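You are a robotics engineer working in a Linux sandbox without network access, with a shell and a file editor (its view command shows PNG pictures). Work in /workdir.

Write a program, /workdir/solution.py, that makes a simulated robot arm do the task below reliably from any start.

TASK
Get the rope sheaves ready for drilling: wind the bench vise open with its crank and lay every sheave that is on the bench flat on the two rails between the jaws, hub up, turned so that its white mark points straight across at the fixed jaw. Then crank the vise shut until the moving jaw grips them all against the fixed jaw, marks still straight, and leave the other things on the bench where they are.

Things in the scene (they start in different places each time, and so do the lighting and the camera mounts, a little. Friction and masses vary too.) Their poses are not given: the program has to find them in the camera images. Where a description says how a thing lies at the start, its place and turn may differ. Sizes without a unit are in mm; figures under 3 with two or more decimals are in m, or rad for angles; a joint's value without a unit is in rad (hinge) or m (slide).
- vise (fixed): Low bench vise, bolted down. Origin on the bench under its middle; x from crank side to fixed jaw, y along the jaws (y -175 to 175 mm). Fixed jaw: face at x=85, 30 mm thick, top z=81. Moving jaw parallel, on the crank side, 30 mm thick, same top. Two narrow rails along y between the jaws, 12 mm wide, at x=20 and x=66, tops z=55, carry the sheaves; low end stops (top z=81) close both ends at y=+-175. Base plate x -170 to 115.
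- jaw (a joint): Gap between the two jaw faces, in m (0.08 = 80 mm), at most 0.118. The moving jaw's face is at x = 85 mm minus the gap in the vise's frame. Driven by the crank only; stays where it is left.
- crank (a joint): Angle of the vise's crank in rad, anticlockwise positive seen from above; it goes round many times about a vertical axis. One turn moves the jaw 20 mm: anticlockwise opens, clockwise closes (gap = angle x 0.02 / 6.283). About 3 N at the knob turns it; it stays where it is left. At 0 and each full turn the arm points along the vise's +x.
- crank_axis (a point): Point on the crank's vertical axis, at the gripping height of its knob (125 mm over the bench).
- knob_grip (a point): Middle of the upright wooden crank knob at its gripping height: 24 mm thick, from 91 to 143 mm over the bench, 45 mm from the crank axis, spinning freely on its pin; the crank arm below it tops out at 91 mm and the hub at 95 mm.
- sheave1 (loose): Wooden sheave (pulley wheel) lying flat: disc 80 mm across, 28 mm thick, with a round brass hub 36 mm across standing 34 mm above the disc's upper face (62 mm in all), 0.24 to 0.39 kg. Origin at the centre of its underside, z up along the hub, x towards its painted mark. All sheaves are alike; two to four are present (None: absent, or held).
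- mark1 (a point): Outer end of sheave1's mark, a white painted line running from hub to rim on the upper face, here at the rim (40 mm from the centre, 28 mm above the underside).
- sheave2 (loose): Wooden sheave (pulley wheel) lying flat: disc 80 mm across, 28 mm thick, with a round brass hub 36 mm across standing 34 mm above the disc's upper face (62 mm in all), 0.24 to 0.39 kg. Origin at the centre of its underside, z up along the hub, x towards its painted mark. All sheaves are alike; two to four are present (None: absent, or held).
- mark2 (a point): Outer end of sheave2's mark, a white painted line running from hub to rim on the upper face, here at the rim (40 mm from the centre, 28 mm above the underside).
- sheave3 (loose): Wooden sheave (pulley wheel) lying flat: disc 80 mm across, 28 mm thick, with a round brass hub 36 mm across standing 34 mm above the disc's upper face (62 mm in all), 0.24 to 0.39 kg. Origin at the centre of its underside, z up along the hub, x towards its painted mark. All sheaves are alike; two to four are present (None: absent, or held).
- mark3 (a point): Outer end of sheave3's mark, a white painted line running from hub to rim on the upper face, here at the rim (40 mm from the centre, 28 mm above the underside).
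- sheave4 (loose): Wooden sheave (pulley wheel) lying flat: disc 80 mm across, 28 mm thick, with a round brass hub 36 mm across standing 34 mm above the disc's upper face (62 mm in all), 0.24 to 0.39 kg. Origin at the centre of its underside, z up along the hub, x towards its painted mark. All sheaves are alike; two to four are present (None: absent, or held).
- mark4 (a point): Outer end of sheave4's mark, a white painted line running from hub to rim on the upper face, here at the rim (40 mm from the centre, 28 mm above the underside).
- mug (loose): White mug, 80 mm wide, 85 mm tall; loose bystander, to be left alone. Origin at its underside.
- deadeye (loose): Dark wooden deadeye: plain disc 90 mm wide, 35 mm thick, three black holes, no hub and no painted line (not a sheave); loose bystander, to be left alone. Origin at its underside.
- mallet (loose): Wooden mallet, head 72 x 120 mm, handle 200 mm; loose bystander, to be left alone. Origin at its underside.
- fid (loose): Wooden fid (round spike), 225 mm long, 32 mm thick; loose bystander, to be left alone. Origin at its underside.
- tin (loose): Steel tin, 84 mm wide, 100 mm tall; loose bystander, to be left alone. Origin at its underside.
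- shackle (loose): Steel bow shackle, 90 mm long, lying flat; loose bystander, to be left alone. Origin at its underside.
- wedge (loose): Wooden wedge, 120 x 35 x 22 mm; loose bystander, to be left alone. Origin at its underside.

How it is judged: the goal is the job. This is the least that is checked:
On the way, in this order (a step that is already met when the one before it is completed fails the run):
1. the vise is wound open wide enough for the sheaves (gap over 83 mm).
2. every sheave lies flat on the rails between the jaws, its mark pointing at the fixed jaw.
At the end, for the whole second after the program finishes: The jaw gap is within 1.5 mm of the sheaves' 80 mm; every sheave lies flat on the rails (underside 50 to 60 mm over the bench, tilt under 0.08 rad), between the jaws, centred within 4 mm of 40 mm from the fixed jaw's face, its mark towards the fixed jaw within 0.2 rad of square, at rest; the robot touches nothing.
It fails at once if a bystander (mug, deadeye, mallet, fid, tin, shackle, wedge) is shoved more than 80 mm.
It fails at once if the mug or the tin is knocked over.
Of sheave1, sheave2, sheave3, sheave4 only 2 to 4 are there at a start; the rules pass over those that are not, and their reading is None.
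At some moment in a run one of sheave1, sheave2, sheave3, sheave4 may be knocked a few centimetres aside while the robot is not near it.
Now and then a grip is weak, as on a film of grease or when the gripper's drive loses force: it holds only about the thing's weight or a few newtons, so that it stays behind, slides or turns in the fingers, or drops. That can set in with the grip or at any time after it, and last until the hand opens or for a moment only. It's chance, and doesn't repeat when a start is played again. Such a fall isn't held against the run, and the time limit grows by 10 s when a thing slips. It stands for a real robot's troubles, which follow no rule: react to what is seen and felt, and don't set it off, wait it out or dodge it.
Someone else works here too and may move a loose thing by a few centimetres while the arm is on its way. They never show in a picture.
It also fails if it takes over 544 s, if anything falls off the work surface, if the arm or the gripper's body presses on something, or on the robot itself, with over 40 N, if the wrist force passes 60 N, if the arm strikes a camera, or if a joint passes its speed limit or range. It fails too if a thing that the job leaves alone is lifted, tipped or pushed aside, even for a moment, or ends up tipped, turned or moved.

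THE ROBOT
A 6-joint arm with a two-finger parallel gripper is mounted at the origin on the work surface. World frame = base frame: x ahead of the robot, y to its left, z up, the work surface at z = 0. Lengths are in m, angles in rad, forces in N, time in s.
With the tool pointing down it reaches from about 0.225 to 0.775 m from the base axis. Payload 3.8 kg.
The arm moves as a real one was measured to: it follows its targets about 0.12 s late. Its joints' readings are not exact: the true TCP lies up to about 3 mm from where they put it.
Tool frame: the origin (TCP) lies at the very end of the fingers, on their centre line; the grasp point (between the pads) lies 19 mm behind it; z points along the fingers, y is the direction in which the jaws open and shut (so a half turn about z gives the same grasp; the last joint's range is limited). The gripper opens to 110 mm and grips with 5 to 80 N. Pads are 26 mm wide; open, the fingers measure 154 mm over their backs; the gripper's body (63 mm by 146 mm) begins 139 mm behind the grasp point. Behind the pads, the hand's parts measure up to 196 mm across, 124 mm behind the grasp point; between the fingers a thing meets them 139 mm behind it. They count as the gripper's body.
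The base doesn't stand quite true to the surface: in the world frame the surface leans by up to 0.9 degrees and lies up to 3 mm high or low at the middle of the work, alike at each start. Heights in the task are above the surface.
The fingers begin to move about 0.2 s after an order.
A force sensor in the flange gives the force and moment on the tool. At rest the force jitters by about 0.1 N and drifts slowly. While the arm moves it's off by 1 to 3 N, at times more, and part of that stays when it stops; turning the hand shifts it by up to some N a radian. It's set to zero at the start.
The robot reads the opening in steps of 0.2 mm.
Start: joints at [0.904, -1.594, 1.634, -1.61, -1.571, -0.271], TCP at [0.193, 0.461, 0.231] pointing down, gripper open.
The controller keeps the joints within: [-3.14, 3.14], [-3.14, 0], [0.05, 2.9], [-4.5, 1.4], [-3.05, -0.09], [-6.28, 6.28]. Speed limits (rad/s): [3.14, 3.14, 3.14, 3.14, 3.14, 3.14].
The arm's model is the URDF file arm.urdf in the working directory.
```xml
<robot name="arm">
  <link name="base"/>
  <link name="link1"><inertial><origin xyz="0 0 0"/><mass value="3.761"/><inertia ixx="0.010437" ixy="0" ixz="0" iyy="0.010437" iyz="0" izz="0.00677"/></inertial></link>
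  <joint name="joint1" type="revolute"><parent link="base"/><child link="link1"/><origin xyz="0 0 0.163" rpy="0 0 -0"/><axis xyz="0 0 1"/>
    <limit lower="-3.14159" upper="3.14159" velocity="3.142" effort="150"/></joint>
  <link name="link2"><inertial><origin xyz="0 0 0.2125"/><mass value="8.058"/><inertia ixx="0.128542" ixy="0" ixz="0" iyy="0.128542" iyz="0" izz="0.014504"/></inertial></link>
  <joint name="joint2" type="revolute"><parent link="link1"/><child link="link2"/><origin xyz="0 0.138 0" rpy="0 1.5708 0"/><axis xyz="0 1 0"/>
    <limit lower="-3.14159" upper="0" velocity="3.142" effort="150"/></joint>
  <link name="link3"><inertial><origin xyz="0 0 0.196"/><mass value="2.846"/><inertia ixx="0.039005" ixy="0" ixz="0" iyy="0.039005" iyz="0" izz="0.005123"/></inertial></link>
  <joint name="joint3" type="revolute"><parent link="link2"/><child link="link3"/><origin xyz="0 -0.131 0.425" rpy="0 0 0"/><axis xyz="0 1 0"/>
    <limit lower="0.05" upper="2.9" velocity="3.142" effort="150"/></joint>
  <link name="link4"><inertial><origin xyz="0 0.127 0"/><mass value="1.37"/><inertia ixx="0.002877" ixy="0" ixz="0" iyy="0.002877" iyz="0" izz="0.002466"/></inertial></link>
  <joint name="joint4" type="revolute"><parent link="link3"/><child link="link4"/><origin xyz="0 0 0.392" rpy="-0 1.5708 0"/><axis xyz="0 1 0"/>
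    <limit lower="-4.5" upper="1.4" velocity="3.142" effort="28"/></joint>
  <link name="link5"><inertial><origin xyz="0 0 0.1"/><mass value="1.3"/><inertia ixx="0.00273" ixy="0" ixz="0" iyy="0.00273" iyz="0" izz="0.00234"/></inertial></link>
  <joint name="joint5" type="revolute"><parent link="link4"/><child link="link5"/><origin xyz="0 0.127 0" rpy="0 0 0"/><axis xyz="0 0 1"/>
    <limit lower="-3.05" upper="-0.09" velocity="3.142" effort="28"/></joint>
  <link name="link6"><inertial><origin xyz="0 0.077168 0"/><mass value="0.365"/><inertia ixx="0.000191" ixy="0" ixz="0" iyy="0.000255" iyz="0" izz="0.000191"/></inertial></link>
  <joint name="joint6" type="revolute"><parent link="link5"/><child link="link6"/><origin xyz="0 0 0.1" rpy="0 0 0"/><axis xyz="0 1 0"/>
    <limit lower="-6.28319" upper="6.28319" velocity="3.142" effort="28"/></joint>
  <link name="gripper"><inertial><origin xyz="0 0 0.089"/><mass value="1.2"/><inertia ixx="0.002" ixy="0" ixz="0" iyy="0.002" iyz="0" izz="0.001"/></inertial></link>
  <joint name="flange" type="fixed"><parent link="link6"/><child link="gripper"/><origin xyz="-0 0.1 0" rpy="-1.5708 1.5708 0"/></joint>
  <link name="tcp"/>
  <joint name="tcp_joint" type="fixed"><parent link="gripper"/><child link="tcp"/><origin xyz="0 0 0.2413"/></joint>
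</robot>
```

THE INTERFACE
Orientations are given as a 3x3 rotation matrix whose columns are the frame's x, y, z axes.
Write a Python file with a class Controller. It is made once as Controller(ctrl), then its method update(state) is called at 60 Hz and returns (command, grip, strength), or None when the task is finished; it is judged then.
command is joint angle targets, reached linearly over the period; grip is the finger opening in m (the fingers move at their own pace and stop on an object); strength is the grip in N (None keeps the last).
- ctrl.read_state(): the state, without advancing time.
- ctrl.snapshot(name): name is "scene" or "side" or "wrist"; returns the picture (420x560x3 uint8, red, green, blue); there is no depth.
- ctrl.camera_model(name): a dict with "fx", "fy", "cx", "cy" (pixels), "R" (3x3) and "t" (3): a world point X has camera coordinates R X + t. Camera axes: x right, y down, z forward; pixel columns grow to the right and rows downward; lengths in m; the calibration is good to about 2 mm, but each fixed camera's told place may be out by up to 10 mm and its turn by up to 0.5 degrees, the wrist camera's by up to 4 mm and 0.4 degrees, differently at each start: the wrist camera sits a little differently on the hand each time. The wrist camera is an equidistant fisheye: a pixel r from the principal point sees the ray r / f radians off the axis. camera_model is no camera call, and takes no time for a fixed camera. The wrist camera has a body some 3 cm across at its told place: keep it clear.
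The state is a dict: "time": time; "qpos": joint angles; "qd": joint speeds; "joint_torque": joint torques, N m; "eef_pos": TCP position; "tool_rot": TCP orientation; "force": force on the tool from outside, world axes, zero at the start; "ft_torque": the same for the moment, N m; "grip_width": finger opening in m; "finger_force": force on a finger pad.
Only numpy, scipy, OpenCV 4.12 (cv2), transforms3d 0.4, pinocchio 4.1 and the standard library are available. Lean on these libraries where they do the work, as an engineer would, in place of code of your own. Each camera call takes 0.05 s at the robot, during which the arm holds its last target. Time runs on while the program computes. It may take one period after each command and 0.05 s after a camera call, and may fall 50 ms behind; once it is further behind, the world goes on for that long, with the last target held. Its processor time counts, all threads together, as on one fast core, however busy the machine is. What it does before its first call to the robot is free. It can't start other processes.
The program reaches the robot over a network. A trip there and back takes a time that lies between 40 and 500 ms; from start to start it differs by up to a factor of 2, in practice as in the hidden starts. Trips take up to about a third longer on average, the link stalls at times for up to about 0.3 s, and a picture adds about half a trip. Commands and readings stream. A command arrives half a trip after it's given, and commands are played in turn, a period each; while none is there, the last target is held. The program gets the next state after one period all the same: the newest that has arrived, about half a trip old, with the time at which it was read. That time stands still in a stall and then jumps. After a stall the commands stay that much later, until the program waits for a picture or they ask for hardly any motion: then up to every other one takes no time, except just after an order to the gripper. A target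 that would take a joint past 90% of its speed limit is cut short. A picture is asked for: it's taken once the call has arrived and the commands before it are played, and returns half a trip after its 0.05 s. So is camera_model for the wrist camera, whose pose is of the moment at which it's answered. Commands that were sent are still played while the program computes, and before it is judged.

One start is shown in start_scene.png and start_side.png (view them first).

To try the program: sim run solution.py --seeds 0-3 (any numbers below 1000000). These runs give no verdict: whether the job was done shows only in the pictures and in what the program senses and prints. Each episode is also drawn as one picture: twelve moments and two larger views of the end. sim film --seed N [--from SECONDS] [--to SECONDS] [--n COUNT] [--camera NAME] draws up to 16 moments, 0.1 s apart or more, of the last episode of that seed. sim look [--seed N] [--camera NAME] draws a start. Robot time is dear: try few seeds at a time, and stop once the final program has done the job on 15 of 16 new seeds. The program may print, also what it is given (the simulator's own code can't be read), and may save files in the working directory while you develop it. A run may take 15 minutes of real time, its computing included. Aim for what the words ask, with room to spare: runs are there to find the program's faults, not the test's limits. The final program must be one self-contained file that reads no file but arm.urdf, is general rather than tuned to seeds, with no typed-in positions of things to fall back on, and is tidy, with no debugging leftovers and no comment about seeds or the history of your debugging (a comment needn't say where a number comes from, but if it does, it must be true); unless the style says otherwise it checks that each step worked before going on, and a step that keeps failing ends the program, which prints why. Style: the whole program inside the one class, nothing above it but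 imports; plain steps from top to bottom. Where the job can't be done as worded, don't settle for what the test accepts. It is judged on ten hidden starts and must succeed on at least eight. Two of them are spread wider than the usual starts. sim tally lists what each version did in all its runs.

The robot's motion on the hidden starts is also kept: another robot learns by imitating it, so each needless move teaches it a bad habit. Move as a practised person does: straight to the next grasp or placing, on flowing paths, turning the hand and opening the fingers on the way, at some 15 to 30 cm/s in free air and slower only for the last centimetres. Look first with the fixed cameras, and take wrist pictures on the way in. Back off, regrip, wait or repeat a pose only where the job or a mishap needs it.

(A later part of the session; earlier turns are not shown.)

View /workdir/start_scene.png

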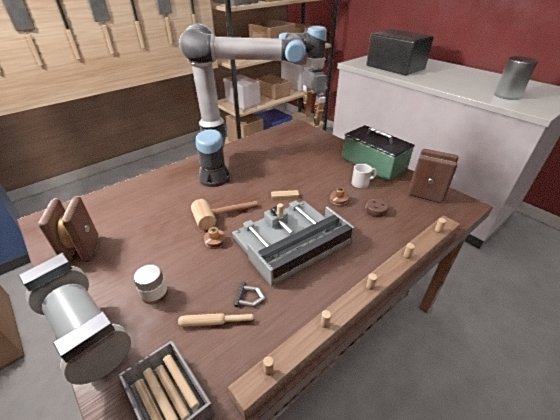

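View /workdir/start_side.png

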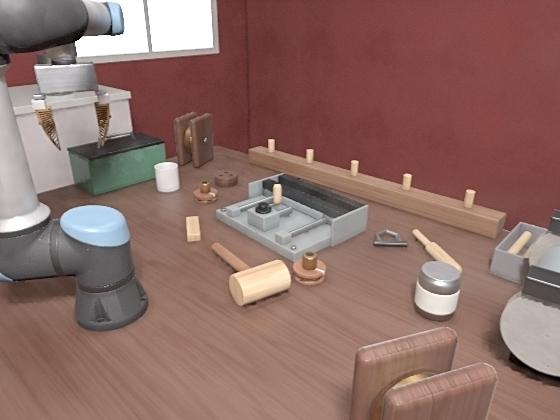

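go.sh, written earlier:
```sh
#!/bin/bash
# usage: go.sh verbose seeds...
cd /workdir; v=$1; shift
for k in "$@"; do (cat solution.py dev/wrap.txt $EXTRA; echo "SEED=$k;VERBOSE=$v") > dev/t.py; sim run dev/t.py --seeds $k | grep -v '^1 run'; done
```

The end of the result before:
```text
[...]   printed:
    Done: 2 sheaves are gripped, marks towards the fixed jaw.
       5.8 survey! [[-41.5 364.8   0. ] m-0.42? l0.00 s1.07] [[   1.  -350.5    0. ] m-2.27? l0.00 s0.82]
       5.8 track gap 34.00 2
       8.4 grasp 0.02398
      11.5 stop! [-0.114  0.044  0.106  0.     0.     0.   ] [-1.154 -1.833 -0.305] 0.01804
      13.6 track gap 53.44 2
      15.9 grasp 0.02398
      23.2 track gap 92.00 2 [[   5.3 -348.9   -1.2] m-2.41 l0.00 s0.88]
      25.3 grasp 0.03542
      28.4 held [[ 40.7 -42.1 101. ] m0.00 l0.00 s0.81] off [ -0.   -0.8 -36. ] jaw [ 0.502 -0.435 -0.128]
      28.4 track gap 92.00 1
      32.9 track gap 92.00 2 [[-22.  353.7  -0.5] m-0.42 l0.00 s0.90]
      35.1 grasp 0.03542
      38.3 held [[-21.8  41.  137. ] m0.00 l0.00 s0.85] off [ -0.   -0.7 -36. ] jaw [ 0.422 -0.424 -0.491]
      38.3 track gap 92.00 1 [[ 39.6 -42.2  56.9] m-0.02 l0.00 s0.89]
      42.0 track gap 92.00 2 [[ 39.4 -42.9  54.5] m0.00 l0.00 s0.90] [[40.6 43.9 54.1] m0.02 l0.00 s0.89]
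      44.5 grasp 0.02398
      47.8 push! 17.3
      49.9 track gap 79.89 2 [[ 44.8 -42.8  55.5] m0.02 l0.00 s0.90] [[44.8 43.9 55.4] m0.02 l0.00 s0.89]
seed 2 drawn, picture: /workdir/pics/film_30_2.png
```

```bash
cd /workdir; PYTHONPATH=dev python3 - <<'E'
from ed import *
R("waiting = [s for s in self.sheaves if not self.between_jaws(s)]","waiting = [s for s in self.sheaves if not self.on_rails(s)]")
B("    def seated(","    def free_seat",'''    def on_rails(self, sheave):
        off = np.abs(sheave.place - (self.SEAT_X, 0, self.RAIL_TOP))
        return (off < (0.014, 0.145, 0.010)).all() and not sheave.lean.any()

    def seated(self, sheave, tolerance):
        return self.on_rails(sheave) and sheave.marked and abs(sheave.mark) < tolerance

''')
E
sed -i "s/'!'\*hasattr(s,'count')/'!'*bool(s.count)/" dev/wrap.txt
cat > dev/inj2.txt <<'E'
    k=0
    def match_held(s,v):
        s.k+=1
        return Base.match_held(s,v)
    def free_seat(s,x,otherwise=None):
        if s.k==1:
            s.k+=1
            return np.array({6:(.008,-.043,.086),2:(.075,-.043,.086),5:(-.085,.08,.07)}[SEED])
        return Base.free_seat(s,x,otherwise)
E
EXTRA=dev/inj2.txt dev/go.sh 1 6 2 5 | grep -v recentre
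```

```text
seed 6: ran (82.96 s, 7.29 s of it while the program computed)
  peaks (forces smoothed over 0.04 s; joint_speed as a share of its limit): {'wrist_N': 15.85, 'joint_speed': 0.6}; upsets: ['sheave1 knocked at 21.8 s']
  printed:
    Done: 2 sheaves are gripped, marks towards the fixed jaw.
       6.8 survey [[-153.  -246.1    0. ] m1.01? l0.00 s1.06] [[-149.8  465.9    0. ] m1.71? l0.00 s0.92]
       6.8 track gap 41.78 2 [[-147.7 -244.5    1.6] m1.01 l0.00 s0.71]
       9.3 grasp 0.02222
      17.2 track gap 92.00 2 [[-152.8 -247.9   -1.6] m1.03 l0.00 s0.88]
      19.3 grasp 0.0363
      22.4 held [[ 41.4 -41.8  95.8] m0.00 l0.00 s0.86] off [  0.6  -0.  -41.2] jaw [-0.076 -0.486  0.102]
      22.4 track gap 92.00 1
      25.4 track gap 92.00 2 [[ 14.5 -44.1  72.1] m0.00? l0.69 s0.76]
      29.0 grasp 0.03454
      30.1 stop! [ 0.04  -0.043  0.164  0.002 -0.     0.017] [ 2.579 -4.581 -2.626] 0.029920000000000002
      32.0 track gap 92.00 2 [[ 14.3 -44.   69.6] m-2.11? l0.69 s0.73]
      35.8 track gap 92.00 3 [[ 16.8 -42.5  60.5] m-2.11? l0.68 s0.64] [[-220.3  -74.5    0.1] m2.86? l0.83 s0.60]
      40.0 grasp 0.03762
      42.9 held [[ 48.6 -58.3 131. ] m2.09? l0.39 s0.73] off [  8.2 -15.3 -33.1] jaw [ 0.493 -0.6   -0.149]
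      42.9 track gap 92.00 2
      48.0 track gap 92.00 2
      52.0 track gap 92.00 2 [[-133.9  532.5   -0.9] m1.76 l0.00 s0.82]
      52.0 tall! [array([-20.,  76.,   0.])] mark 1.7627825445142729
      54.4 grasp 0.0363
      58.2 held [[-23.4  42.7 137. ] m0.00 l0.00 s0.85] off [ -1.1   0.5 -36. ] jaw [ 0.512 -0.308 -0.514]
      58.2 track gap 92.00 1 [[ 39.5 -42.9  53.5] m2.20 l0.00 s0.91]
      62.0 track gap 92.06 2 [[ 40.  -42.4  53.2] m2.20 l0.00 s0.91] [[41.2 43.2 54.8] m0.00 l0.00 s0.87]
      64.6 track gap 92.06 2 [[ 40.3 -45.7  54.3] m2.20 l0.00 s0.88] [[41.3 40.1 55.7] m0.00 l0.00 s0.87]
      66.7 grasp 0.0363
      69.7 held [[ 40.9 -41.4 137.7] m0.02 l0.00 s0.77] off [  0.5   0.3 -36. ] jaw [-0.074 -0.088 -0.32 ]
      69.7 track gap 92.06 1 [[40.8 43.1 56. ] m0.00 l0.00 s0.84]
      73.3 track gap 92.06 2 [[ 40.7 -44.   53.6] m-0.03 l0.00 s0.88] [[40.9 43.  55.4] m0.00 l0.00 s0.87]
      75.8 grasp 0.02222
      79.0 push! 15.6
      81.2 track gap 79.83 2 [[ 45.4 -43.9  54.4] m-0.03 l0.00 s0.89] [[45.3 43.  55.6] m0.00 l0.00 s0.88]
seed 6 drawn, picture: /workdir/pics/film_31_6.png
seed 2: ran (56.14 s, 3.56 s of it while the program computed)
  peaks (forces smoothed over 0.04 s; joint_speed as a share of its limit): {'wrist_N': 19.23, 'joint_speed': 0.48}; upsets: ['sheave2 was moved 19 mm at 36.7 s']
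  printed:
    Done: 2 sheaves are gripped, marks towards the fixed jaw.
       5.7 survey [[-41.4 364.    0. ] m-0.42? l0.00 s1.07] [[   0.7 -350.5    0. ] m-2.27? l0.00 s0.82]
       5.7 track gap 34.06 2
       8.4 grasp 0.02398
      17.5 track gap 92.00 2 [[   4.9 -348.    -0.6] m-2.41 l0.00 s0.91]
      19.7 grasp 0.0363
      22.9 held [[ 41.7 -42.2 101. ] m0.00 l0.00 s0.80] off [  0.5  -0.6 -36. ] jaw [ 0.488 -0.434 -0.143]
      22.9 track gap 92.00 1
      25.7 track gap 92.00 2 [[ 70.5 -41.9  67. ] m0.00? l0.81 s0.57]
      30.3 grasp 0.0363
      33.3 held [[ 40.7 -43.4 126.9] m0.00 l0.00 s0.84] off [  0.2   0.  -42.4] jaw [ 0.126 -0.504 -0.213]
      33.3 track gap 92.00 1
      37.6 track gap 92.00 2 [[-24.8 353.1  -0.3] m-0.42 l0.00 s0.90]
      39.9 grasp 0.03454
      42.9 held [[-21.3  42.  137. ] m0.00 l0.00 s0.84] off [  0.3  -0.7 -36. ] jaw [ 0.449 -0.428 -0.456]
      42.9 track gap 92.00 1 [[ 40.7 -45.2  56.3] m0.00 l0.00 s0.88]
      46.7 track gap 91.94 2 [[ 40.9 -45.7  53.8] m0.02 l0.00 s0.90] [[40.5 43.8 54.4] m0.02 l0.00 s0.89]
      49.0 grasp 0.02222
      52.3 push! 18.9
      54.4 track gap 79.89 2 [[ 44.8 -45.5  55.9] m0.02 l0.00 s0.90] [[44.7 43.7 55.4] m0.00 l0.00 s0.89]
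seed 2 drawn, picture: /workdir/pics/film_32_2.png
seed 5: ran (77.53 s, 2.77 s of it while the program computed)
  peaks (forces smoothed over 0.04 s; joint_speed as a share of its limit): {'wrist_N': 18.88, 'joint_speed': 0.48}; upsets: ['sheave4 knocked at 62.7 s']
  printed:
    Done: 3 sheaves are gripped, marks towards the fixed jaw.
       6.0 survey [[-137.2  246.2    0. ] m0.99? l0.00 s0.98] [[-127.1 -261.7    0. ] m-1.95? l0.00 s0.95] [[ -45.2 -426.4    0. ] m0.00? l0.00 s0.87]
       6.0 track gap 34.72 3 [[-124.5 -264.3    0.1] m-1.95? l0.00 s0.91] [[-140.   243.8    0.9] m0.98 l0.00 s0.65]
       8.6 grasp 0.02222
      17.2 track gap 92.00 3 [[-127.6 -264.     0.1] m-2.01 l0.00 s0.90] [[ -47.3 -423.9    1. ] m-0.05 l0.00 s0.88]
      19.2 grasp 0.03542
      20.3 stop! [-0.092 -0.217  0.156 -1.377  0.     0.   ] [ 3.592 -6.973 -0.903] 0.029920000000000002
      22.2 track gap 92.00 3 [[-128.1 -263.4   -0.7] m-2.01 l0.00 s0.92] [[ -47.1 -423.1    1.3] m-0.03 l0.00 s0.87]
      24.2 grasp 0.03542
      27.1 held [[ 41.3 -42.7 101. ] m0.02 l0.00 s0.85] off [ -0.   -0.4 -36. ] jaw [ 0.4   -0.575 -0.03 ]
      27.1 track gap 92.00 2
      30.6 track gap 92.00 3 [[-91.1  79.2  28.7] m0.00 l0.00 s0.84] [[-137.9  247.6   -0.6] m0.99 l0.00 s0.74]
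      32.9 grasp 0.03454
      35.1 held [[ 37.7  43.2 101. ] m0.00 l0.00 s0.84] off [ -0.5  -0.4 -36. ] jaw [-0.14  -0.503 -0.165]
      35.1 track gap 92.00 2
      39.1 track gap 92.00 4 [[-136.9  249.4    0.8] m0.99 l0.00 s0.88] [[42.3 49.  56.7] m-0.03 l0.00 s0.74] [[-168.3  592.    -1.8] m-0.75 l0.15 s0.59]
      41.1 grasp 0.03542
      42.2 stop! [-0.119  0.205  0.162  0.693  0.     0.   ] [ 0.703 -1.141  0.671] 0.029920000000000002
      44.0 track gap 92.00 4 [[-136.8  249.5    0.8] m0.99 l0.00 s0.88] [[42.3 48.8 57.5] m-0.05 l0.00 s0.75] [[-165.6  588.7    1. ] m-0.75? l0.13 s0.59]
      46.1 grasp 0.03454
      49.1 held [[-18.8 -44.3 139.5] m0.02 l0.00 s0.86] off [ -0.7   0.1 -36. ] jaw [ 0.454 -0.429 -0.462]
      49.1 track gap 92.00 3 [[41.4 43.1 55.3] m0.02 l0.00 s0.88] [[ -42.7 -420.9    3.2] m-0.07 l0.00 s0.75]
      53.7 track gap 92.00 4 [[ -48.  -424.7    0.7] m-0.02 l0.00 s0.90]
      55.8 grasp 0.0363
      58.8 held [[ -20.3 -129.3  137. ] m0.02 l0.00 s0.80] off [ -0.7  -0.  -36. ] jaw [ 0.444 -0.5   -0.271]
      58.8 track gap 92.00 3 [[ 40.5 -43.1  55.7] m0.00 l0.00 s0.91] [[41.  43.9 54.5] m0.02 l0.00 s0.84]
      64.6 track gap 92.00 3
      68.2 track gap 92.00 3 [[  41.2 -128.    56.5] m-0.03 l0.00 s0.89] [[ 41.  -48.   57.1] m-0.03 l0.00 s0.88] [[44.9 31.8 56.2] m0.03 l0.00 s0.86]
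      70.5 grasp 0.02288
      73.7 push! 19.0
      75.8 track gap 79.83 3 [[  45.4 -128.3   56.6] m-0.03 l0.00 s0.90] [[ 45.2 -48.2  57.6] m-0.05 l0.00 s0.88] [[45.3 31.8 56.8] m0.03 l0.00 s0.86]
seed 5 drawn, picture: /workdir/pics/film_33_5.png
```

```bash
cd /workdir; python3 - <<'E'
import pickle,numpy as np
np.set_printoptions(precision=1,suppress=True,linewidth=170)
for k,t in((5,19.2),(5,24.2),(5,41.1),(10,41.3),(6,19.3),(6,29.0)):
    L=pickle.load(open(f'data/run{k}.pkl','rb'))['log'];print(k,t);print((L[(L[:,0]>t)&(L[:,0]<t+1.3)][::5,[3,6,7,8]]*[1e3,1,1e3,1]).T)
E
cat > dev/t2.py <<'E'
from replay import *
rows=[]
for k in (0,1,2,3,4,5,6,8,10,11):
  for c,v,im,st in views(k):
    c.SURE=.45
    for s in c.sheaves_below(v,k in(2,6) and 25<st['time']<44,[]):
        Rm=c.turn(0,*s.lean)
        f=lambda l,z,r:np.median(c.sample(l,uv:=c.project(v,c.circle((0,0,z),r,24)[:,0]@Rm.T+s.place))[c.sample(v.clear,uv)>.9])
        rows.append([k,st['time'],*s.place,np.linalg.norm(s.lean),s.score,f(v.red,.028,.033),f(v.red,.062,.0135),f(v.red,.062,.005)])
A=np.array(rows);print(A[(A[:,6]<.68)|(A[:,5]>0)]);G=A[A[:,6]>.68];print(len(G),np.nanpercentile(np.c_[G[:,7:],G[:,7]-G[:,9]],[0,2,50,98,100],axis=0))
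E
OMP_NUM_THREADS=1 python3 -W ignore dev/t2.py
```

```text
5 19.2
[[ 36.1  36.1  36.1  36.1  36.   36.1  36.1  36.2  38.3  45.1  54.1  59.8  81.9  98.3 106.6 130.3]
 [  0.3   0.2   0.4   0.4   0.4   0.3   0.3  -0.7  -1.7  -1.7  -2.3  -1.7  -1.   -0.8  -0.4   1.2]
 [ 33.9  33.7  33.7  34.3  34.3  34.3  34.3  34.3  34.1  33.9  33.   31.9  30.1  29.9  29.9  29.9]
 [ 14.   22.   13.    8.3   8.    8.    8.    8.    8.    8.    8.    7.4   0.    0.    0.    0. ]]
5 24.2
[[ 35.3  35.3  35.3  35.3  35.3  35.3  35.3  35.4  36.8  40.4  52.5  66.4  80.8  92.3 110.5 127.9]
 [ -0.4  -0.1  -0.3  -0.2  -0.   -0.1  -0.3  -2.8  -3.8  -3.8  -4.7  -2.   -3.   -3.   -2.6  -3.2]
 [ 35.4  33.   33.   33.   33.   33.   33.   33.   33.   33.   33.   33.   33.   33.   33.   33. ]
 [  1.6  22.   22.   22.   22.   22.   22.   22.   22.   22.   22.   22.   22.   22.   22.   22. ]]
5 41.1
[[ 36.8  36.8  36.8  36.8  36.8  36.7  36.8  36.9  38.2  42.7  51.7  62.2  80.9  94.  113.8 129.7]
 [  1.    0.8   0.8   0.5   0.5   0.6   0.6  -0.6  -1.2  -2.3  -2.4  -0.6  -0.6   1.7  -0.7  -1. ]
 [ 35.4  32.8  32.8  33.4  33.7  33.7  33.7  33.7  33.4  33.2  32.3  30.8  30.1  29.9  29.9  29.9]
 [  1.3  22.   22.   13.6  13.5  13.5  13.5  13.5  13.5  13.5  13.5   1.4   0.    0.    0.    0. ]]
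10 41.3
[[ 36.2  36.1  36.1  36.1  36.1  36.2  36.1  36.2  36.5  39.2  43.4  54.   70.7  86.7 103.3 118.1]
 [ -0.1  -0.1   0.2   0.3   0.3  -0.    0.   -0.3  -1.7  -2.   -2.4  -1.9  -1.5   0.1  -0.   -0.3]
 [ 33.7  33.7  33.   33.   33.   33.   33.   33.   33.   32.8  32.3  31.2  30.1  30.1  29.9  29.9]
 [ 22.   22.   22.   22.   22.   22.   22.   22.   22.   22.   22.   19.8   0.    0.    0.    0. ]]
6 19.3
[[ 34.5  34.5  34.5  34.5  34.5  34.4  34.4  34.4  34.6  36.6  41.5  43.2  43.2  79.5  92.9 104.6]
 [  0.2   0.2   0.2   0.3   0.4   0.3   0.4   0.3  -2.4  -3.2  -3.1  -2.9  -2.9  -0.6  -2.5   0.8]
 [ 39.2  33.7  33.7  33.7  33.7  33.7  33.7  33.7  33.7  33.7  33.7  33.7  33.7  33.2  32.6  32.6]
 [  0.   22.   22.   22.   22.   22.   22.   22.   22.   22.   22.   22.   22.   18.4  22.   22. ]]
6 29.0
[[103.  103.1 103.1 103.1 103.  103.1 103.  103.  103.3 104.7 111.1 121.7 135.2 147.  157.3 162.1]
 [ -1.   -0.5  -0.5  -0.8  -0.8  -0.6  -0.5  -0.9  -1.6  -2.3  -1.9  -2.4  -2.1  -1.4  -0.5   0.8]
 [ 36.3  31.5  31.5  33.7  33.7  33.7  33.7  33.7  33.7  33.4  31.7  30.4  30.1  29.9  29.9  29.9]
 [  0.8  22.   22.    6.4   6.    6.    6.    6.    6.    6.    5.5   0.    0.    0.    0.    0. ]]
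[[ 0.    20.817  0.045 -0.044  0.088  0.115  0.734  0.429  0.507 -0.012]
 [ 0.    29.658  0.032  0.042  0.085  0.     0.492  0.449  0.441 -0.015]
 [ 0.    38.958  0.011  0.131  0.027  0.     0.54   0.501  0.291 -0.013]
 [ 1.    23.808  0.038 -0.045  0.08   0.     0.562  0.443  0.435  0.047]
 [ 1.    23.808 -0.251 -0.386  0.002  0.     0.45   0.469    nan    nan]
 [ 1.    33.583  0.043  0.043  0.088  0.11   0.739  0.41   0.543 -0.016]
 [ 1.    54.267  0.042 -0.131  0.081  0.     0.54   0.436  0.517  0.234]
 [ 2.    22.867  0.039 -0.044  0.089  0.     0.669  0.519  0.548 -0.039]
 [ 2.    22.867 -0.035  0.319 -0.002  0.11   0.477  0.432    nan    nan]
 [ 2.    25.7    0.082 -0.042  0.095  0.777  0.532  0.509  0.399  0.204]
 [ 2.    33.258  0.029 -0.046  0.108  0.703  0.524  0.48   0.466  0.481]
 [ 2.    33.258 -0.062  0.305  0.013  0.787  0.479  0.386  0.492  0.203]
 [ 2.    42.9   -0.072  0.037 -0.007  0.     0.509  0.57   0.056 -0.055]
 [ 3.    29.383  0.043 -0.043  0.082  0.     0.566  0.443  0.506  0.283]
 [ 3.    38.858  0.04   0.038  0.08   0.     0.526  0.433  0.491  0.287]
 [ 4.    22.667  0.043 -0.043  0.075  0.     0.485  0.434  0.473  0.306]
 [ 4.    26.933  0.036 -0.044  0.057  0.     0.592  0.498    nan    nan]
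 [ 4.    32.225  0.041 -0.131  0.073  0.     0.519  0.433  0.497  0.342]
 [ 4.    43.117  0.043  0.041  0.086  0.104  0.692  0.414  0.516  0.024]
 [ 5.     6.    -0.139  0.244  0.001  0.     0.653  0.236  0.011  0.   ]
 [ 5.    27.133  0.044 -0.044  0.084  0.118  0.673  0.435  0.549  0.03 ]
 [ 5.    35.067  0.04   0.04   0.081  0.     0.53   0.412  0.542  0.29 ]
 [ 5.    39.058 -0.172  0.59  -0.003  0.149  0.594  0.062  0.058  0.062]
 [ 5.    44.008 -0.169  0.586  0.     0.137  0.587  0.062  0.058  0.062]
 [ 5.    53.683  0.061 -0.328 -0.003  0.169  0.46   0.143  0.311  0.323]
 [ 6.     6.808 -0.153  0.464  0.003  0.     0.542  0.499  0.469    nan]
 [ 6.    22.45   0.043 -0.044  0.077  0.     0.508  0.536  0.548  0.234]
 [ 6.    25.408  0.021 -0.047  0.064  0.176  0.536  0.528  0.566  0.824]
 [ 6.    31.967  0.028 -0.046  0.057  0.     0.464  0.551  0.566  0.788]
 [ 6.    35.758 -0.221 -0.075 -0.001  0.834  0.602  0.166  0.215  0.205]
 [ 6.    35.758 -0.238  0.219  0.021  0.9    0.592  0.321  0.398  0.417]
 [ 6.    35.758 -0.132 -0.08   0.09   0.891  0.558  0.163  0.218  0.242]
 [ 6.    35.758  0.027 -0.046  0.06   0.     0.497  0.511  0.554  0.802]
 [ 6.    35.758 -0.13   0.024  0.073  0.923  0.485  0.234  0.459  0.443]
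 [ 6.    42.933 -0.163 -0.094  0.03   0.918  0.512  0.168  0.195  0.216]
 [ 6.    42.933  0.104 -0.275  0.028  0.676  0.482  0.046  0.355  0.364]
 [ 6.    42.933  0.019 -0.007  0.014  0.     0.469  0.869  0.648  0.355]
 [ 6.    58.217 -0.079  0.056 -0.007  0.105  0.523  0.548  0.071 -0.003]
 [ 8.    23.075  0.046 -0.045  0.09   0.122  0.634  0.43   0.576  0.013]
 [ 8.    32.042  0.043  0.045  0.086  0.107  0.626  0.45   0.505 -0.02 ]
 [ 8.    36.625  0.049  0.122  0.045  0.     0.495  0.46     nan    nan]
 [ 8.    42.683  0.044 -0.131  0.082  0.     0.518  0.457  0.515  0.328]
 [ 8.    49.808  0.04  -0.046  0.082  0.     0.548  0.398  0.504  0.293]
 [ 8.    60.275  0.042  0.042  0.089  0.114  0.651  0.457  0.469 -0.021]
 [10.     6.45  -0.026 -0.465  0.     0.     0.525  0.481    nan    nan]
 [10.    34.475 -0.081 -0.02   0.008  0.11   0.554  0.355  0.023 -0.006]
 [10.    50.075 -0.079  0.148 -0.015  0.116  0.5    0.536  0.032 -0.006]
 [11.    25.058  0.042 -0.045  0.076  0.     0.541  0.463  0.469  0.232]]
182 [[ 0.211  0.01  -0.056  0.209]
 [ 0.362  0.245 -0.048  0.308]
 [ 0.451  0.49  -0.003  0.45 ]
 [ 0.552  0.538  0.153  0.573]
 [ 0.599  0.544  0.207  0.605]]
```

```bash
cd /workdir; PYTHONPATH=dev python3 - <<'E'
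from ed import *
R("self.sheaves_below(view, leaning, [held] if held else [])","self.sheaves_below(view, leaning, held)")
B("    def sheaves_below","    def match_sheave",'''    def sheaves_below(self, view, leaning, held):
        """The sheaves, other than a held one, that the wrist camera shows on the bench or on the vise."""
        hub = (0, 0, self.HUB_TOP)
        found = []
        for spot in self.brass_spots(view, 9.0, self.HUB_TOP)[:7 if leaning else None]:
            ray = self.eye(view) - spot - hub
            levels = (0, 0.030, self.RAIL_TOP, 0.075) if self.over_vise(spot, 0.05) else (0,)
            found.append(self.match_sheave(view, [spot + ray * level / ray[2] for level in levels], 0.024, leaning))
        found = [sheave for sheave in found if sheave]
        if held:
            held_hub = self.project(view, held.place + hub)
            found = [s for s in found if np.linalg.norm(self.project(view, s.place + hub) - held_hub) > 40]
        return self.distinct(found)

''')
R('''        if score < self.SURE and leaning:''','''        if score < self.CLOSE and leaning:''')
R('''            score, pose = best([np.r_[start + hub, lean] for start in starts[-3:] for lean in leans], 0.003, 5)
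        if score < self.SURE:
            return None
        paint = self.paint(view, pose[:3] - self.turn(0, *pose[3:]) @ hub, pose[3:])
''','''            tilted = best([np.r_[start + hub, lean] for start in starts[-3:] for lean in leans], 0.003, 6)
            score, pose = tilted if tilted[0] > score else (score, pose)
        if score < self.SURE:
            return None
        foot = pose[:3] - self.turn(0, *pose[3:]) @ hub
        if not self.wood_round_bore(view, foot, pose[3:]):
            return None
        paint = self.paint(view, foot, pose[3:])
''')
R("    def match_held",'''    def wood_round_bore(self, view, place, lean):
        """Whether the colours are a sheave's, not just the circles: a reddish face round a grey bore."""
        face, bore = (self.project(view, self.circle((0, 0, z), r, 24)[:, 0] @ self.turn(0, *lean).T + place)
                      for z, r in ((self.DISC_TOP, 0.033), (self.HUB_TOP, 0.005)))
        return np.median(self.sample(view.red, face)) > np.median(self.sample(view.red, bore)) + 0.08

    def match_held''')
R("self.distinct(found, self.LIKELY)\n                         if not self.over_vise","self.distinct(found) if s.score > self.LIKELY\n                         and not self.over_vise")
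R("def distinct(found, least):","def distinct(found):")
R("The best of the matches that score enough, one for each sheave.","The best match for each sheave.")
R("sheave.score > least and all","all")
R('''enough to go and have a look, and enough to count as a sheave.
    LIKELY, SURE = 0.45, 0.57''','''worth going to have a look, enough to count as a sheave, and a close fit.
    LIKELY, SURE, CLOSE = 0.45, 0.55, 0.68''')
E
sed -n 1,330p solution.py; awk 'length>120' solution.py; wc solution.py
```

```bash
cd /workdir; dev/go.sh 0 20 21 22 23 24 25 | grep -v 'printed\|drawn'
cat > dev/starts.py <<'E'
import pickle,sys,numpy as np,cv2
I=[]
for k in sys.argv[1:]:
    d=pickle.load(open(f'/workdir/data/run{k}.pkl','rb'));im=[p for p in d['pics'] if p[0]=='scene'][0][1]
    I.append(cv2.putText(cv2.resize(im[150:340,110:430,::-1],None,fx=1.8,fy=1.8,interpolation=cv2.INTER_CUBIC),k,(5,20),0,.7,(0,255,0),2));print(k,d['ev'][0])
I+=[I[0]*0]*(-len(I)%3)
cv2.imwrite('/workdir/pics/w.png',np.vstack([np.hstack(I[i:i+3]) for i in range(0,len(I),3)]))
E
python3 dev/starts.py 20 21 22 23 24 25
```

View /workdir/pics/w.png

```text
from types import SimpleNamespace

import cv2
import numpy as np
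import pinocchio as pin
from scipy import ndimage
from scipy.spatial.transform import Rotation


class Controller:
    """Winds the vise open, lays the sheaves on its rails and winds it shut on them.

    Places are in the vise's frame, in m, unless said otherwise. A heading is the direction,
    seen from above, of the hand's camera side; heading 0 faces the fixed jaw. An attitude is a
    heading (for a sheave, its mark's direction) followed by the leans about x and y.
    The steps are generators that yield one command per control period.
    """

    PERIOD = 1 / 60

    # The vise.
    JAW_FACE, JAW_THICKNESS, JAW_TOP, RAIL_TOP, HALF_LENGTH = 0.085, 0.030, 0.081, 0.055, 0.175
    CRANK_X, CRANK_RADIUS, GAP_PER_RAD = -0.125, 0.045, 0.020 / (2 * np.pi)
    KNOB_RADIUS, KNOB_TOP = 0.012, 0.143
    OPEN_GAP, SEAT_X, SEATS = 0.092, 0.040, np.array((-0.129, -0.043, 0.043, 0.129))

    # A sheave, and the tallest thing that may stand beside it.
    DISC_RADIUS, DISC_TOP, HUB_RADIUS, HUB_TOP = 0.040, 0.028, 0.018, 0.062
    BYSTANDER_TOP = 0.100

    # The hand: openings, fingertip heights, grip forces and speeds.
    WIDE, NARROW = 0.110, 0.052
    HUB_GRIP_Z, KNOB_GRIP_Z = 0.036, 0.106
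    HUB_FORCE, KNOB_FORCE, CLAMP_PUSH, JAM_PUSH = 22, 14, 7, 25
    FAST, NEAR, SLOW, TURN_RATE, CRANK_RATE = 0.27, 0.16, 0.07, 1.9, 3.4
    OVERVIEW, SQUARE = (-0.090, 0.0, 0.220), (0.0, 0.0, 0.0)

    # Match scores: worth going to have a look, enough to count as a sheave, and a close fit.
    LIKELY, SURE, CLOSE = 0.45, 0.55, 0.68

    def __init__(self, ctrl):
        cv2.setNumThreads(1)
        self.ctrl = ctrl
        self.arm = pin.buildModelFromUrdf("arm.urdf")
        self.arm_data = self.arm.createData()
        self.tcp = self.arm.getFrameId("tcp")
        self.vise = pin.SE3.Identity()
        self.gap = None
        self.sheaves, self.count = [], 0
        self.grip, self.strength = self.WIDE, self.KNOB_FORCE
        self.steps = self.job()

    def update(self, state):
        self.state = state
        try:
            return next(self.steps, None)
        except RuntimeError as reason:
            print(f"Stopped: {reason}")
            return None

    # ------------------------------------------------------------------ the job

    def job(self):
        fixed = self.fixed_views()
        self.find_vise(fixed)
        self.find_hand()
        yield from self.move(self.route(self.OVERVIEW, self.SQUARE))
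        view = yield from self.look()
        self.refine_vise(view)
        self.gap = self.read_gap(view)
        self.survey(fixed)
        self.track(view)
        if not self.sheaves:
            raise RuntimeError("no sheave is to be seen")
        self.count = min(sum(sheave.score > self.SURE for sheave in self.sheaves), len(self.SEATS))
        for _ in range(3):
            yield from self.wind_open()
            if (yield from self.load_vise()) and (yield from self.wind_shut()):
                print(f"Done: {len(self.sheaves)} sheaves are gripped, marks towards the fixed jaw.")
                return
        raise RuntimeError("three rounds of opening, loading and shutting did not leave the sheaves seated")

    def wind_open(self):
        """Crank the jaws wide enough, taking the knob again if it is lost."""
        for _ in range(6):
            if self.gap > self.OPEN_GAP - 0.002:
                return
            turned = (yield from self.take_knob()) and (yield from self.crank([(self.OPEN_GAP, self.CRANK_RATE)]))
            yield from self.let_go()
            if not turned:
                yield from self.look_over_vise()
        raise RuntimeError("the crank cannot be wound open")

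    def load_vise(self):
        """Bring sheaves until a look over the vise shows them all seated; False if the jaws prove too narrow."""
        for _ in range(14):
            if self.gap < self.OPEN_GAP - 0.006:
                yield from self.look_over_vise()
                return False
            waiting = [s for s in self.sheaves if not self.on_rails(s)]
            if not waiting:
                yield from self.look_over_vise()
                self.recount()
                waiting = [s for s in self.sheaves if not self.seated(s, 0.10)]
            if not waiting and len(self.sheaves) < self.count:
                raise RuntimeError("a sheave is out of sight or no longer lies hub up")
            if not waiting:
                return True
            sheave = self.nearest(waiting, self.hand()[:3], np.inf)
            if self.free_seat(sheave) is None:
                sheave = max(filter(self.between_jaws, self.sheaves),
                             key=lambda s: np.abs(self.SEATS - s.place[1]).min())
            sheave = yield from self.pick(sheave)
            if sheave:
                yield from self.place(sheave)
        raise RuntimeError("a sheave keeps failing to get onto the rails")

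    def pick(self, sheave):
        """Take a sheave by its hub, its mark towards the camera; returns it, or None on a miss."""
        self.grip = self.NARROW
        yield from self.move(self.route(sheave.place + (0, 0, 0.110), self.facing(sheave.mark, 0.15)))
        view = yield from self.look()
        self.track(view)
        sheave = self.nearest([s for s in self.sheaves if s.fresh], sheave.place, 0.10)
        if sheave is None:
            self.recount()
            return None
        attitude = self.grasp_attitude(view, sheave)
        grip_at = sheave.place + self.turn(0, *sheave.lean)[:, 2] * (self.HUB_GRIP_Z + 0.004 * sheave.lean.any())
        up = self.turn(*attitude)[:, 2]
        arrived = yield from self.move([(grip_at + 0.070 * up, attitude, self.NEAR),
                                        (grip_at + 0.025 * up, attitude, self.NEAR),
                                        (grip_at, attitude, self.SLOW)], self.pressing())
        if not (arrived and (yield from self.grasp(2 * self.HUB_RADIUS, self.HUB_FORCE))):
            yield from self.let_go()
            return None
        self.sheaves = [s for s in self.sheaves if s is not sheave]
        return sheave

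    def place(self, sheave):
        """Carry the held sheave to the vise, see how it sits in the fingers, and set it on the rails."""
        over = self.free_seat(sheave, otherwise=sheave.place) + (0, 0, self.HUB_GRIP_Z)
        if any(map(self.between_jaws, self.sheaves)) and not self.between_jaws(sheave):
            over[0] -= 0.060  # from here the held sheave does not hide those on the rails
        heading = self.wrap(self.hand()[3] - sheave.mark)
        hang = self.HUB_GRIP_Z + self.DISC_RADIUS * np.linalg.norm(sheave.lean)
        if (yield from self.move(self.route(over, (heading, 0, 0), hang), self.grip_lost)):
            view = yield from self.look()
            if not self.grip_lost() and (yield from self.set_down(view, sheave)):
                return
        yield from self.look_for_dropped(sheave)

    def set_down(self, view, sheave):
        """Lower the held sheave onto a free seat, or else back where it came from; False if that goes wrong."""
        self.recentre_vise(view)
        held = self.match_held(view)
        if held is None:
            yield from self.hold(0.5)
            if self.grip_lost():
                return False
            raise RuntimeError("the thing in the fingers does not look like a sheave")
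        self.track(view, held)
        seat = self.free_seat(held, otherwise=sheave.place) if self.jaws_open(view) else sheave.place
        hand = self.hand()
        righting = self.turn(held.mark if held.marked else 0, *held.lean).T
        attitude = Rotation.from_matrix(righting @ self.turn(*hand[3:])).as_euler("zxy")
        attitude[0] = hand[3] + self.wrap(attitude[0] - hand[3])
        goal = seat + righting @ (hand[:3] - held.place)
        pressing = self.pressing()
        arrived = yield from self.move(self.route(goal, attitude, goal[2] - seat[2], drift=0)
                                       + [(goal + (0, 0, 0.015), attitude, self.NEAR),
                                          (goal + (0, 0, 0.0005), attitude, self.SLOW)],
                                       lambda: self.grip_lost() or pressing())
        if arrived:
            yield from self.let_go()
            held.place, held.mark, held.lean = seat, 0.0, np.zeros(2)
            self.sheaves.append(held)
        return arrived

    def wind_shut(self):
        """Crank the jaw onto the sheaves until the knob pushes back; returns whether they are still seated."""
        shut = 2 * self.DISC_RADIUS
        for _ in range(4):
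            firm = False
            if (yield from self.take_knob()):
                yield from self.crank([(shut + 0.0005, self.CRANK_RATE), (shut - 0.0009, 0.8)])
                yield from self.catch_up()
                firm = self.knob_push() > self.CLAMP_PUSH
            yield from self.let_go()
            yield from self.look_over_vise()
            if len(self.sheaves) < self.count or not all(self.seated(s, 0.16) for s in self.sheaves):
                return False
            if firm and self.gap < shut + 0.0008:
                return True
        raise RuntimeError("the crank does not shut the jaw on the sheaves")

    def look_over_vise(self):
        """From above the crank, read the gap and see where the sheaves are."""
        yield from self.move(self.route(self.OVERVIEW, self.SQUARE), opening=self.WIDE)
        view = yield from self.look()
        self.recentre_vise(view)
        self.gap = self.read_gap(view)
        self.track(view)

    def look_for_dropped(self, sheave):
        """Look down on where the sheave left the fingers, unless it merely stayed behind."""
        yield from self.let_go()
        if np.linalg.norm((self.last_held_at - sheave.place)[:2]) < 0.01:
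            self.sheaves.append(sheave)
            return
        above = (*self.last_held_at[:2], self.OVERVIEW[2])
        yield from self.move(self.route(above, (self.hand()[3], 0, 0)), opening=self.WIDE)
        self.track((yield from self.look()))
        self.recount()

    def recount(self):
        """Ask the fixed cameras again if a sheave has gone missing."""
        if len(self.sheaves) < self.count:
            self.survey(self.fixed_views())

    def look(self):
        yield from self.hold(0.12)
        return self.wrist_view()

    # ------------------------------------------------------------------ where the sheaves go

    def between_jaws(self, sheave):
        return abs(sheave.place[0] - self.SEAT_X) < 0.075 and abs(sheave.place[1]) < self.HALF_LENGTH + 0.03

    def on_rails(self, sheave):
        off = np.abs(sheave.place - (self.SEAT_X, 0, self.RAIL_TOP))
        return (off < (0.014, 0.145, 0.010)).all() and not sheave.lean.any()

    def seated(self, sheave, tolerance):
        return self.on_rails(sheave) and sheave.marked and abs(sheave.mark) < tolerance

    def free_seat(self, sheave, otherwise=None):
        """Where this sheave fits on the rails, by preference an inner seat on its own side."""
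        ys = np.arange(-0.131, 0.1311, 0.001)
        for other in self.sheaves:
            if other is not sheave and self.between_jaws(other):
                ys = ys[np.abs(ys - other.place[1]) > 2 * self.DISC_RADIUS + 0.0035]
        if not len(ys):
            return otherwise
        cost = 10 * np.abs(ys[:, None] - self.SEATS).min(axis=1) + np.abs(ys - sheave.place[1])
        if not self.between_jaws(sheave):
            cost += 1.5 * np.abs(ys)
        return np.array((self.SEAT_X, ys[cost.argmin()], self.RAIL_TOP))

    def facing(self, direction, slack):
        """The upright attitude nearest the present one whose heading is within this slack of a direction."""
        now = self.hand()[3]
        heading = now + self.wrap(direction - now)
        if abs(heading) > 3.8:
            heading = self.wrap(direction)
        return np.array((np.clip(now, heading - slack, heading + slack), 0, 0))

    def grasp_attitude(self, view, sheave):
        """Facing the mark as far as the neighbours leave the fingers room; along the hub if the sheave leans."""
        if sheave.lean.any():
            x, y, _ = self.turn(0, *sheave.lean)[:, 2]
            now = self.hand()[3]
            level_pads = now + self.wrap(2 * (np.arctan2(y, x) - now)) / 2
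            # Leaning further away from the base would take the wrist out of reach.
            return np.array((self.facing(level_pads, 0)[0], sheave.lean[0], min(sheave.lean[1], 0.25)))
        stop = (np.clip(sheave.place[0], -0.035, 0.115), np.copysign(0.179, sheave.place[1]), 0)
        posts = [] if self.over_vise(sheave.place) else [(stop, 0.0)] + self.tall_neighbours(view, sheave)
        backs = np.array([(x, y, 0) for x in (-0.013, 0, 0.013) for y in (-0.050, 0.050)])
        wanted = self.facing(sheave.mark, 0.35)[0]

        def cost(heading):
            points = sheave.place + backs @ self.turn(heading).T
            room = [np.linalg.norm((points - centre)[:, :2], axis=1).min() - radius for centre, radius in posts]
            return (abs(heading - wanted) + 0.9 * abs(self.wrap(heading - sheave.mark))
                    + 1000 * sum(max(0.006 - r, 0) for r in room))

        return np.array((min(wanted + np.linspace(-1.3, 1.3, 53), key=cost), 0, 0))

    @staticmethod
    def nearest(sheaves, place, within):
        distances = [np.linalg.norm((s.place - place)[:2]) for s in sheaves]
        return sheaves[np.argmin(distances)] if sheaves and min(distances) < within else None

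    @staticmethod
    def wrap(angle):
        return (angle + np.pi) % (2 * np.pi) - np.pi

    # ------------------------------------------------------------------ fingers and crank

    def grasp(self, width, force):
        """Close the fingers; returns whether they stopped on something of this width."""
        self.grip, self.strength, self.held_width = width - 0.006, force, width
        for _ in range(round(2.5 / self.PERIOD)):
            yield from self.hold(self.PERIOD)
            if self.grip_lost():
                break
            if self.state["finger_force"] > 1 and self.state["grip_width"] < width + 0.003:
                return True
        return False

    def grip_lost(self):
        if self.state["grip_width"] < self.held_width - 0.0045 and self.state["finger_force"] < 2:
            return True
        self.last_held_at = self.vise.actInv(self.state["eef_pos"])
        return False

    def let_go(self):
        self.grip = self.NARROW
        yield from self.hold(0.3)

    def pressing(self):
        """A test for the hand bearing down on something, against the force as it is now."""
        rest = self.state["force"][2]
        return lambda: self.state["force"][2] - rest > 15

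    def take_knob(self):
        self.grip = self.NARROW
        legs = [(self.knob(self.gap, self.KNOB_GRIP_Z + rise), self.SQUARE, speed)
                for rise, speed in ((0.072, self.FAST), (0.020, self.NEAR), (0, self.SLOW))]
        if not (yield from self.move(legs, self.pressing())):
            return False
        self.rest_force = self.state["force"].copy()
        return (yield from self.grasp(2 * self.KNOB_RADIUS, self.KNOB_FORCE))

    def crank(self, stages):
        """Lead the knob round through (gap, rad/s) stages; False if it is lost or pushes back too hard."""
        gaps = [self.gap] + [gap for gap, _ in stages]
        times = np.abs(np.diff(gaps)) / self.GAP_PER_RAD / [rate for _, rate in stages]
        gaps = self.flowing(np.c_[gaps], times)[:, 0]
        self.gap = gaps[-1]
            trust = np.minimum(contrast.max(axis=1) / 12, 1) * (np.abs(misses) < reach) * self.sample(view.clear, pixels)
  831  5023 44873 solution.py
```

```text
seed 20: ran (64.0 s, 2.06 s of it while the program computed)
  peaks (forces smoothed over 0.04 s; joint_speed as a share of its limit): {'wrist_N': 18.61, 'joint_speed': 0.7}; upsets: ['sheave2 was moved 26 mm at 4.3 s']
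    Done: 3 sheaves are gripped, marks towards the fixed jaw.
      42.8 stop! [-0.143  0.417  0.16  -1.371  0.     0.   ] [  4.588 -11.996  -0.747] 0.029920000000000002
      60.0 push! 18.7
      62.3 track gap 79.78 3 [[ 45.5 129.4  57.9] m0.00 l0.00 s0.91] [[ 45.8 -42.6  54.9] m-0.02 l0.00 s0.90] [[45.9 43.7 55.5] m0.00 l0.00 s0.89]
seed 21: ran (68.0 s, 2.55 s of it while the program computed)
  peaks (forces smoothed over 0.04 s; joint_speed as a share of its limit): {'wrist_N': 21.57, 'joint_speed': 0.71}; upsets: ['sheave1 knocked at 47.0 s']
    Done: 4 sheaves are gripped, marks towards the fixed jaw.
      64.0 push! 21.0
      66.2 track gap 79.89 4 [[ 45.9 128.9  56.1] m-0.02 l0.00 s0.93] [[  46.2 -129.7   55.4] m0.00 l0.00 s0.91] [[46.1 43.8 54.9] m0.00 l0.00 s0.88] [[ 46.1 -46.9  55.4] m0.02 l0.00 s0.88]
seed 22: ran (68.62 s, 2.54 s of it while the program computed)
  peaks (forces smoothed over 0.04 s; joint_speed as a share of its limit): {'wrist_N': 20.5, 'joint_speed': 0.62}
    Done: 4 sheaves are gripped, marks towards the fixed jaw.
      39.2 stop! [-0.084  0.319  0.156 -1.43   0.     0.   ] [ 5.196  2.291 -0.704] 0.029920000000000002
      65.0 push! 20.9
      67.0 track gap 79.89 4 [[ 45.4 129.6  55.1] m0.00 l0.00 s0.93] [[  45.  -127.2   55.4] m-0.02 l0.00 s0.92] [[ 45.1 -43.1  55.7] m0.02 l0.00 s0.90] [[45.3 44.5 55.6] m0.02 l0.00 s0.87]
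seed 23: ran (46.4 s, 1.79 s of it while the program computed)
  peaks (forces smoothed over 0.04 s; joint_speed as a share of its limit): {'wrist_N': 16.46, 'joint_speed': 0.62}; upsets: ['sheave1 was moved 27 mm at 16.9 s', 'sheave2 knocked at 36.5 s']
    Done: 2 sheaves are gripped, marks towards the fixed jaw.
      42.5 push! 16.0
      44.7 track gap 79.78 2 [[  46.1 -135.7   54.4] m0.09 l0.00 s0.91] [[ 45.9 -43.7  55.9] m0.00 l0.00 s0.88]
seed 24: ran (78.28 s, 3.2 s of it while the program computed)
  peaks (forces smoothed over 0.04 s; joint_speed as a share of its limit): {'wrist_N': 20.03, 'joint_speed': 0.76}; upsets: ['sheave1 was moved 35 mm at 7.5 s', 'sheave2 knocked at 32.8 s']
    Done: 4 sheaves are gripped, marks towards the fixed jaw.
      30.3 stop! [-0.096  0.128  0.167 -0.559  0.     0.   ] [3.172 1.543 0.775] 0.029920000000000002
      52.2 tall! [array([-68., -86.,   0.])] mark -1.8500490071139892
      74.6 push! 19.3
      76.6 track gap 79.89 4 [[ 45.3 131.3  55.6] m0.00 l0.00 s0.91] [[45.3 44.7 56. ] m0.00 l0.00 s0.91] [[  44.7 -127.    56.5] m-0.02 l0.00 s0.91] [[ 44.9 -42.6  57.2] m-0.02 l0.00 s0.90]
seed 25: ran (69.62 s, 2.5 s of it while the program computed)
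  peaks (forces smoothed over 0.04 s; joint_speed as a share of its limit): {'wrist_N': 18.12, 'joint_speed': 0.65}
    Done: 3 sheaves are gripped, marks towards the fixed jaw.
      32.9 stop! [-0.24   0.338  0.158 -1.718  0.     0.   ] [ 0.057 -0.341 -0.465] 0.029920000000000002
      38.0 stop! [-0.244  0.341  0.158 -1.695  0.     0.   ] [2.491 1.027 0.879] 0.03014
      65.7 push! 16.6
      67.9 track gap 79.72 3 [[ 44.2 130.1  57.9] m0.02 l0.00 s0.91] [[43.9 43.  57.3] m-0.02 l0.00 s0.90] [[ 43.9 -42.8  55.1] m-0.02 l0.00 s0.88]
20    6.9 survey [[ -22.6 -308.8    0. ] m0.10? l0.00 s1.07] [[-152.1  465.4    0. ] m-1.90? l0.00 s0.78] [[-35.9 420.6   0. ] m-2.37? l0.00 s0.76]
21    6.6 survey [[-110.  -375.3    0. ] m2.43? l0.00 s1.02] [[-163.9 -249.3    0. ] m-2.76? l0.00 s0.99] [[-265.4  399.4    0. ] m2.18? l0.00 s0.97] [[-11.6 252.    0. ] m0.10? l0.00 s0.79]
22    5.7 survey [[ -84.2 -389.3    0. ] m-2.16? l0.00 s0.92] [[ -80.  -278.2    0. ] m-3.04? l0.00 s0.88] [[-88.6 350.5   0. ] m-1.78? l0.00 s0.74] [[-178.8  447.8    0. ] m-3.07? l0.00 s0.71]
23    6.3 survey [[  49.2 -334.2    0. ] m1.57? l0.00 s1.01] [[ -31.8 -425.2    0. ] m0.72? l0.00 s0.98]
24    5.7 survey [[-128.5 -435.8    0. ] m-1.82? l0.00 s1.08] [[-137.9  361.4    0. ] m-2.46? l0.00 s1.05] [[-212.5 -267.1    0. ] m2.55? l0.00 s1.03] [[-210.6  253.2    0. ] m-1.78? l0.00 s1.02]
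25    5.9 survey [[-149.9  332.8    0. ] m-0.80? l0.00 s0.80] [[-258.1  371.1    0. ] m-2.15? l0.00 s0.69] [[ -62.7 -489.6    0. ] m1.82? l0.00 s0.56]
```

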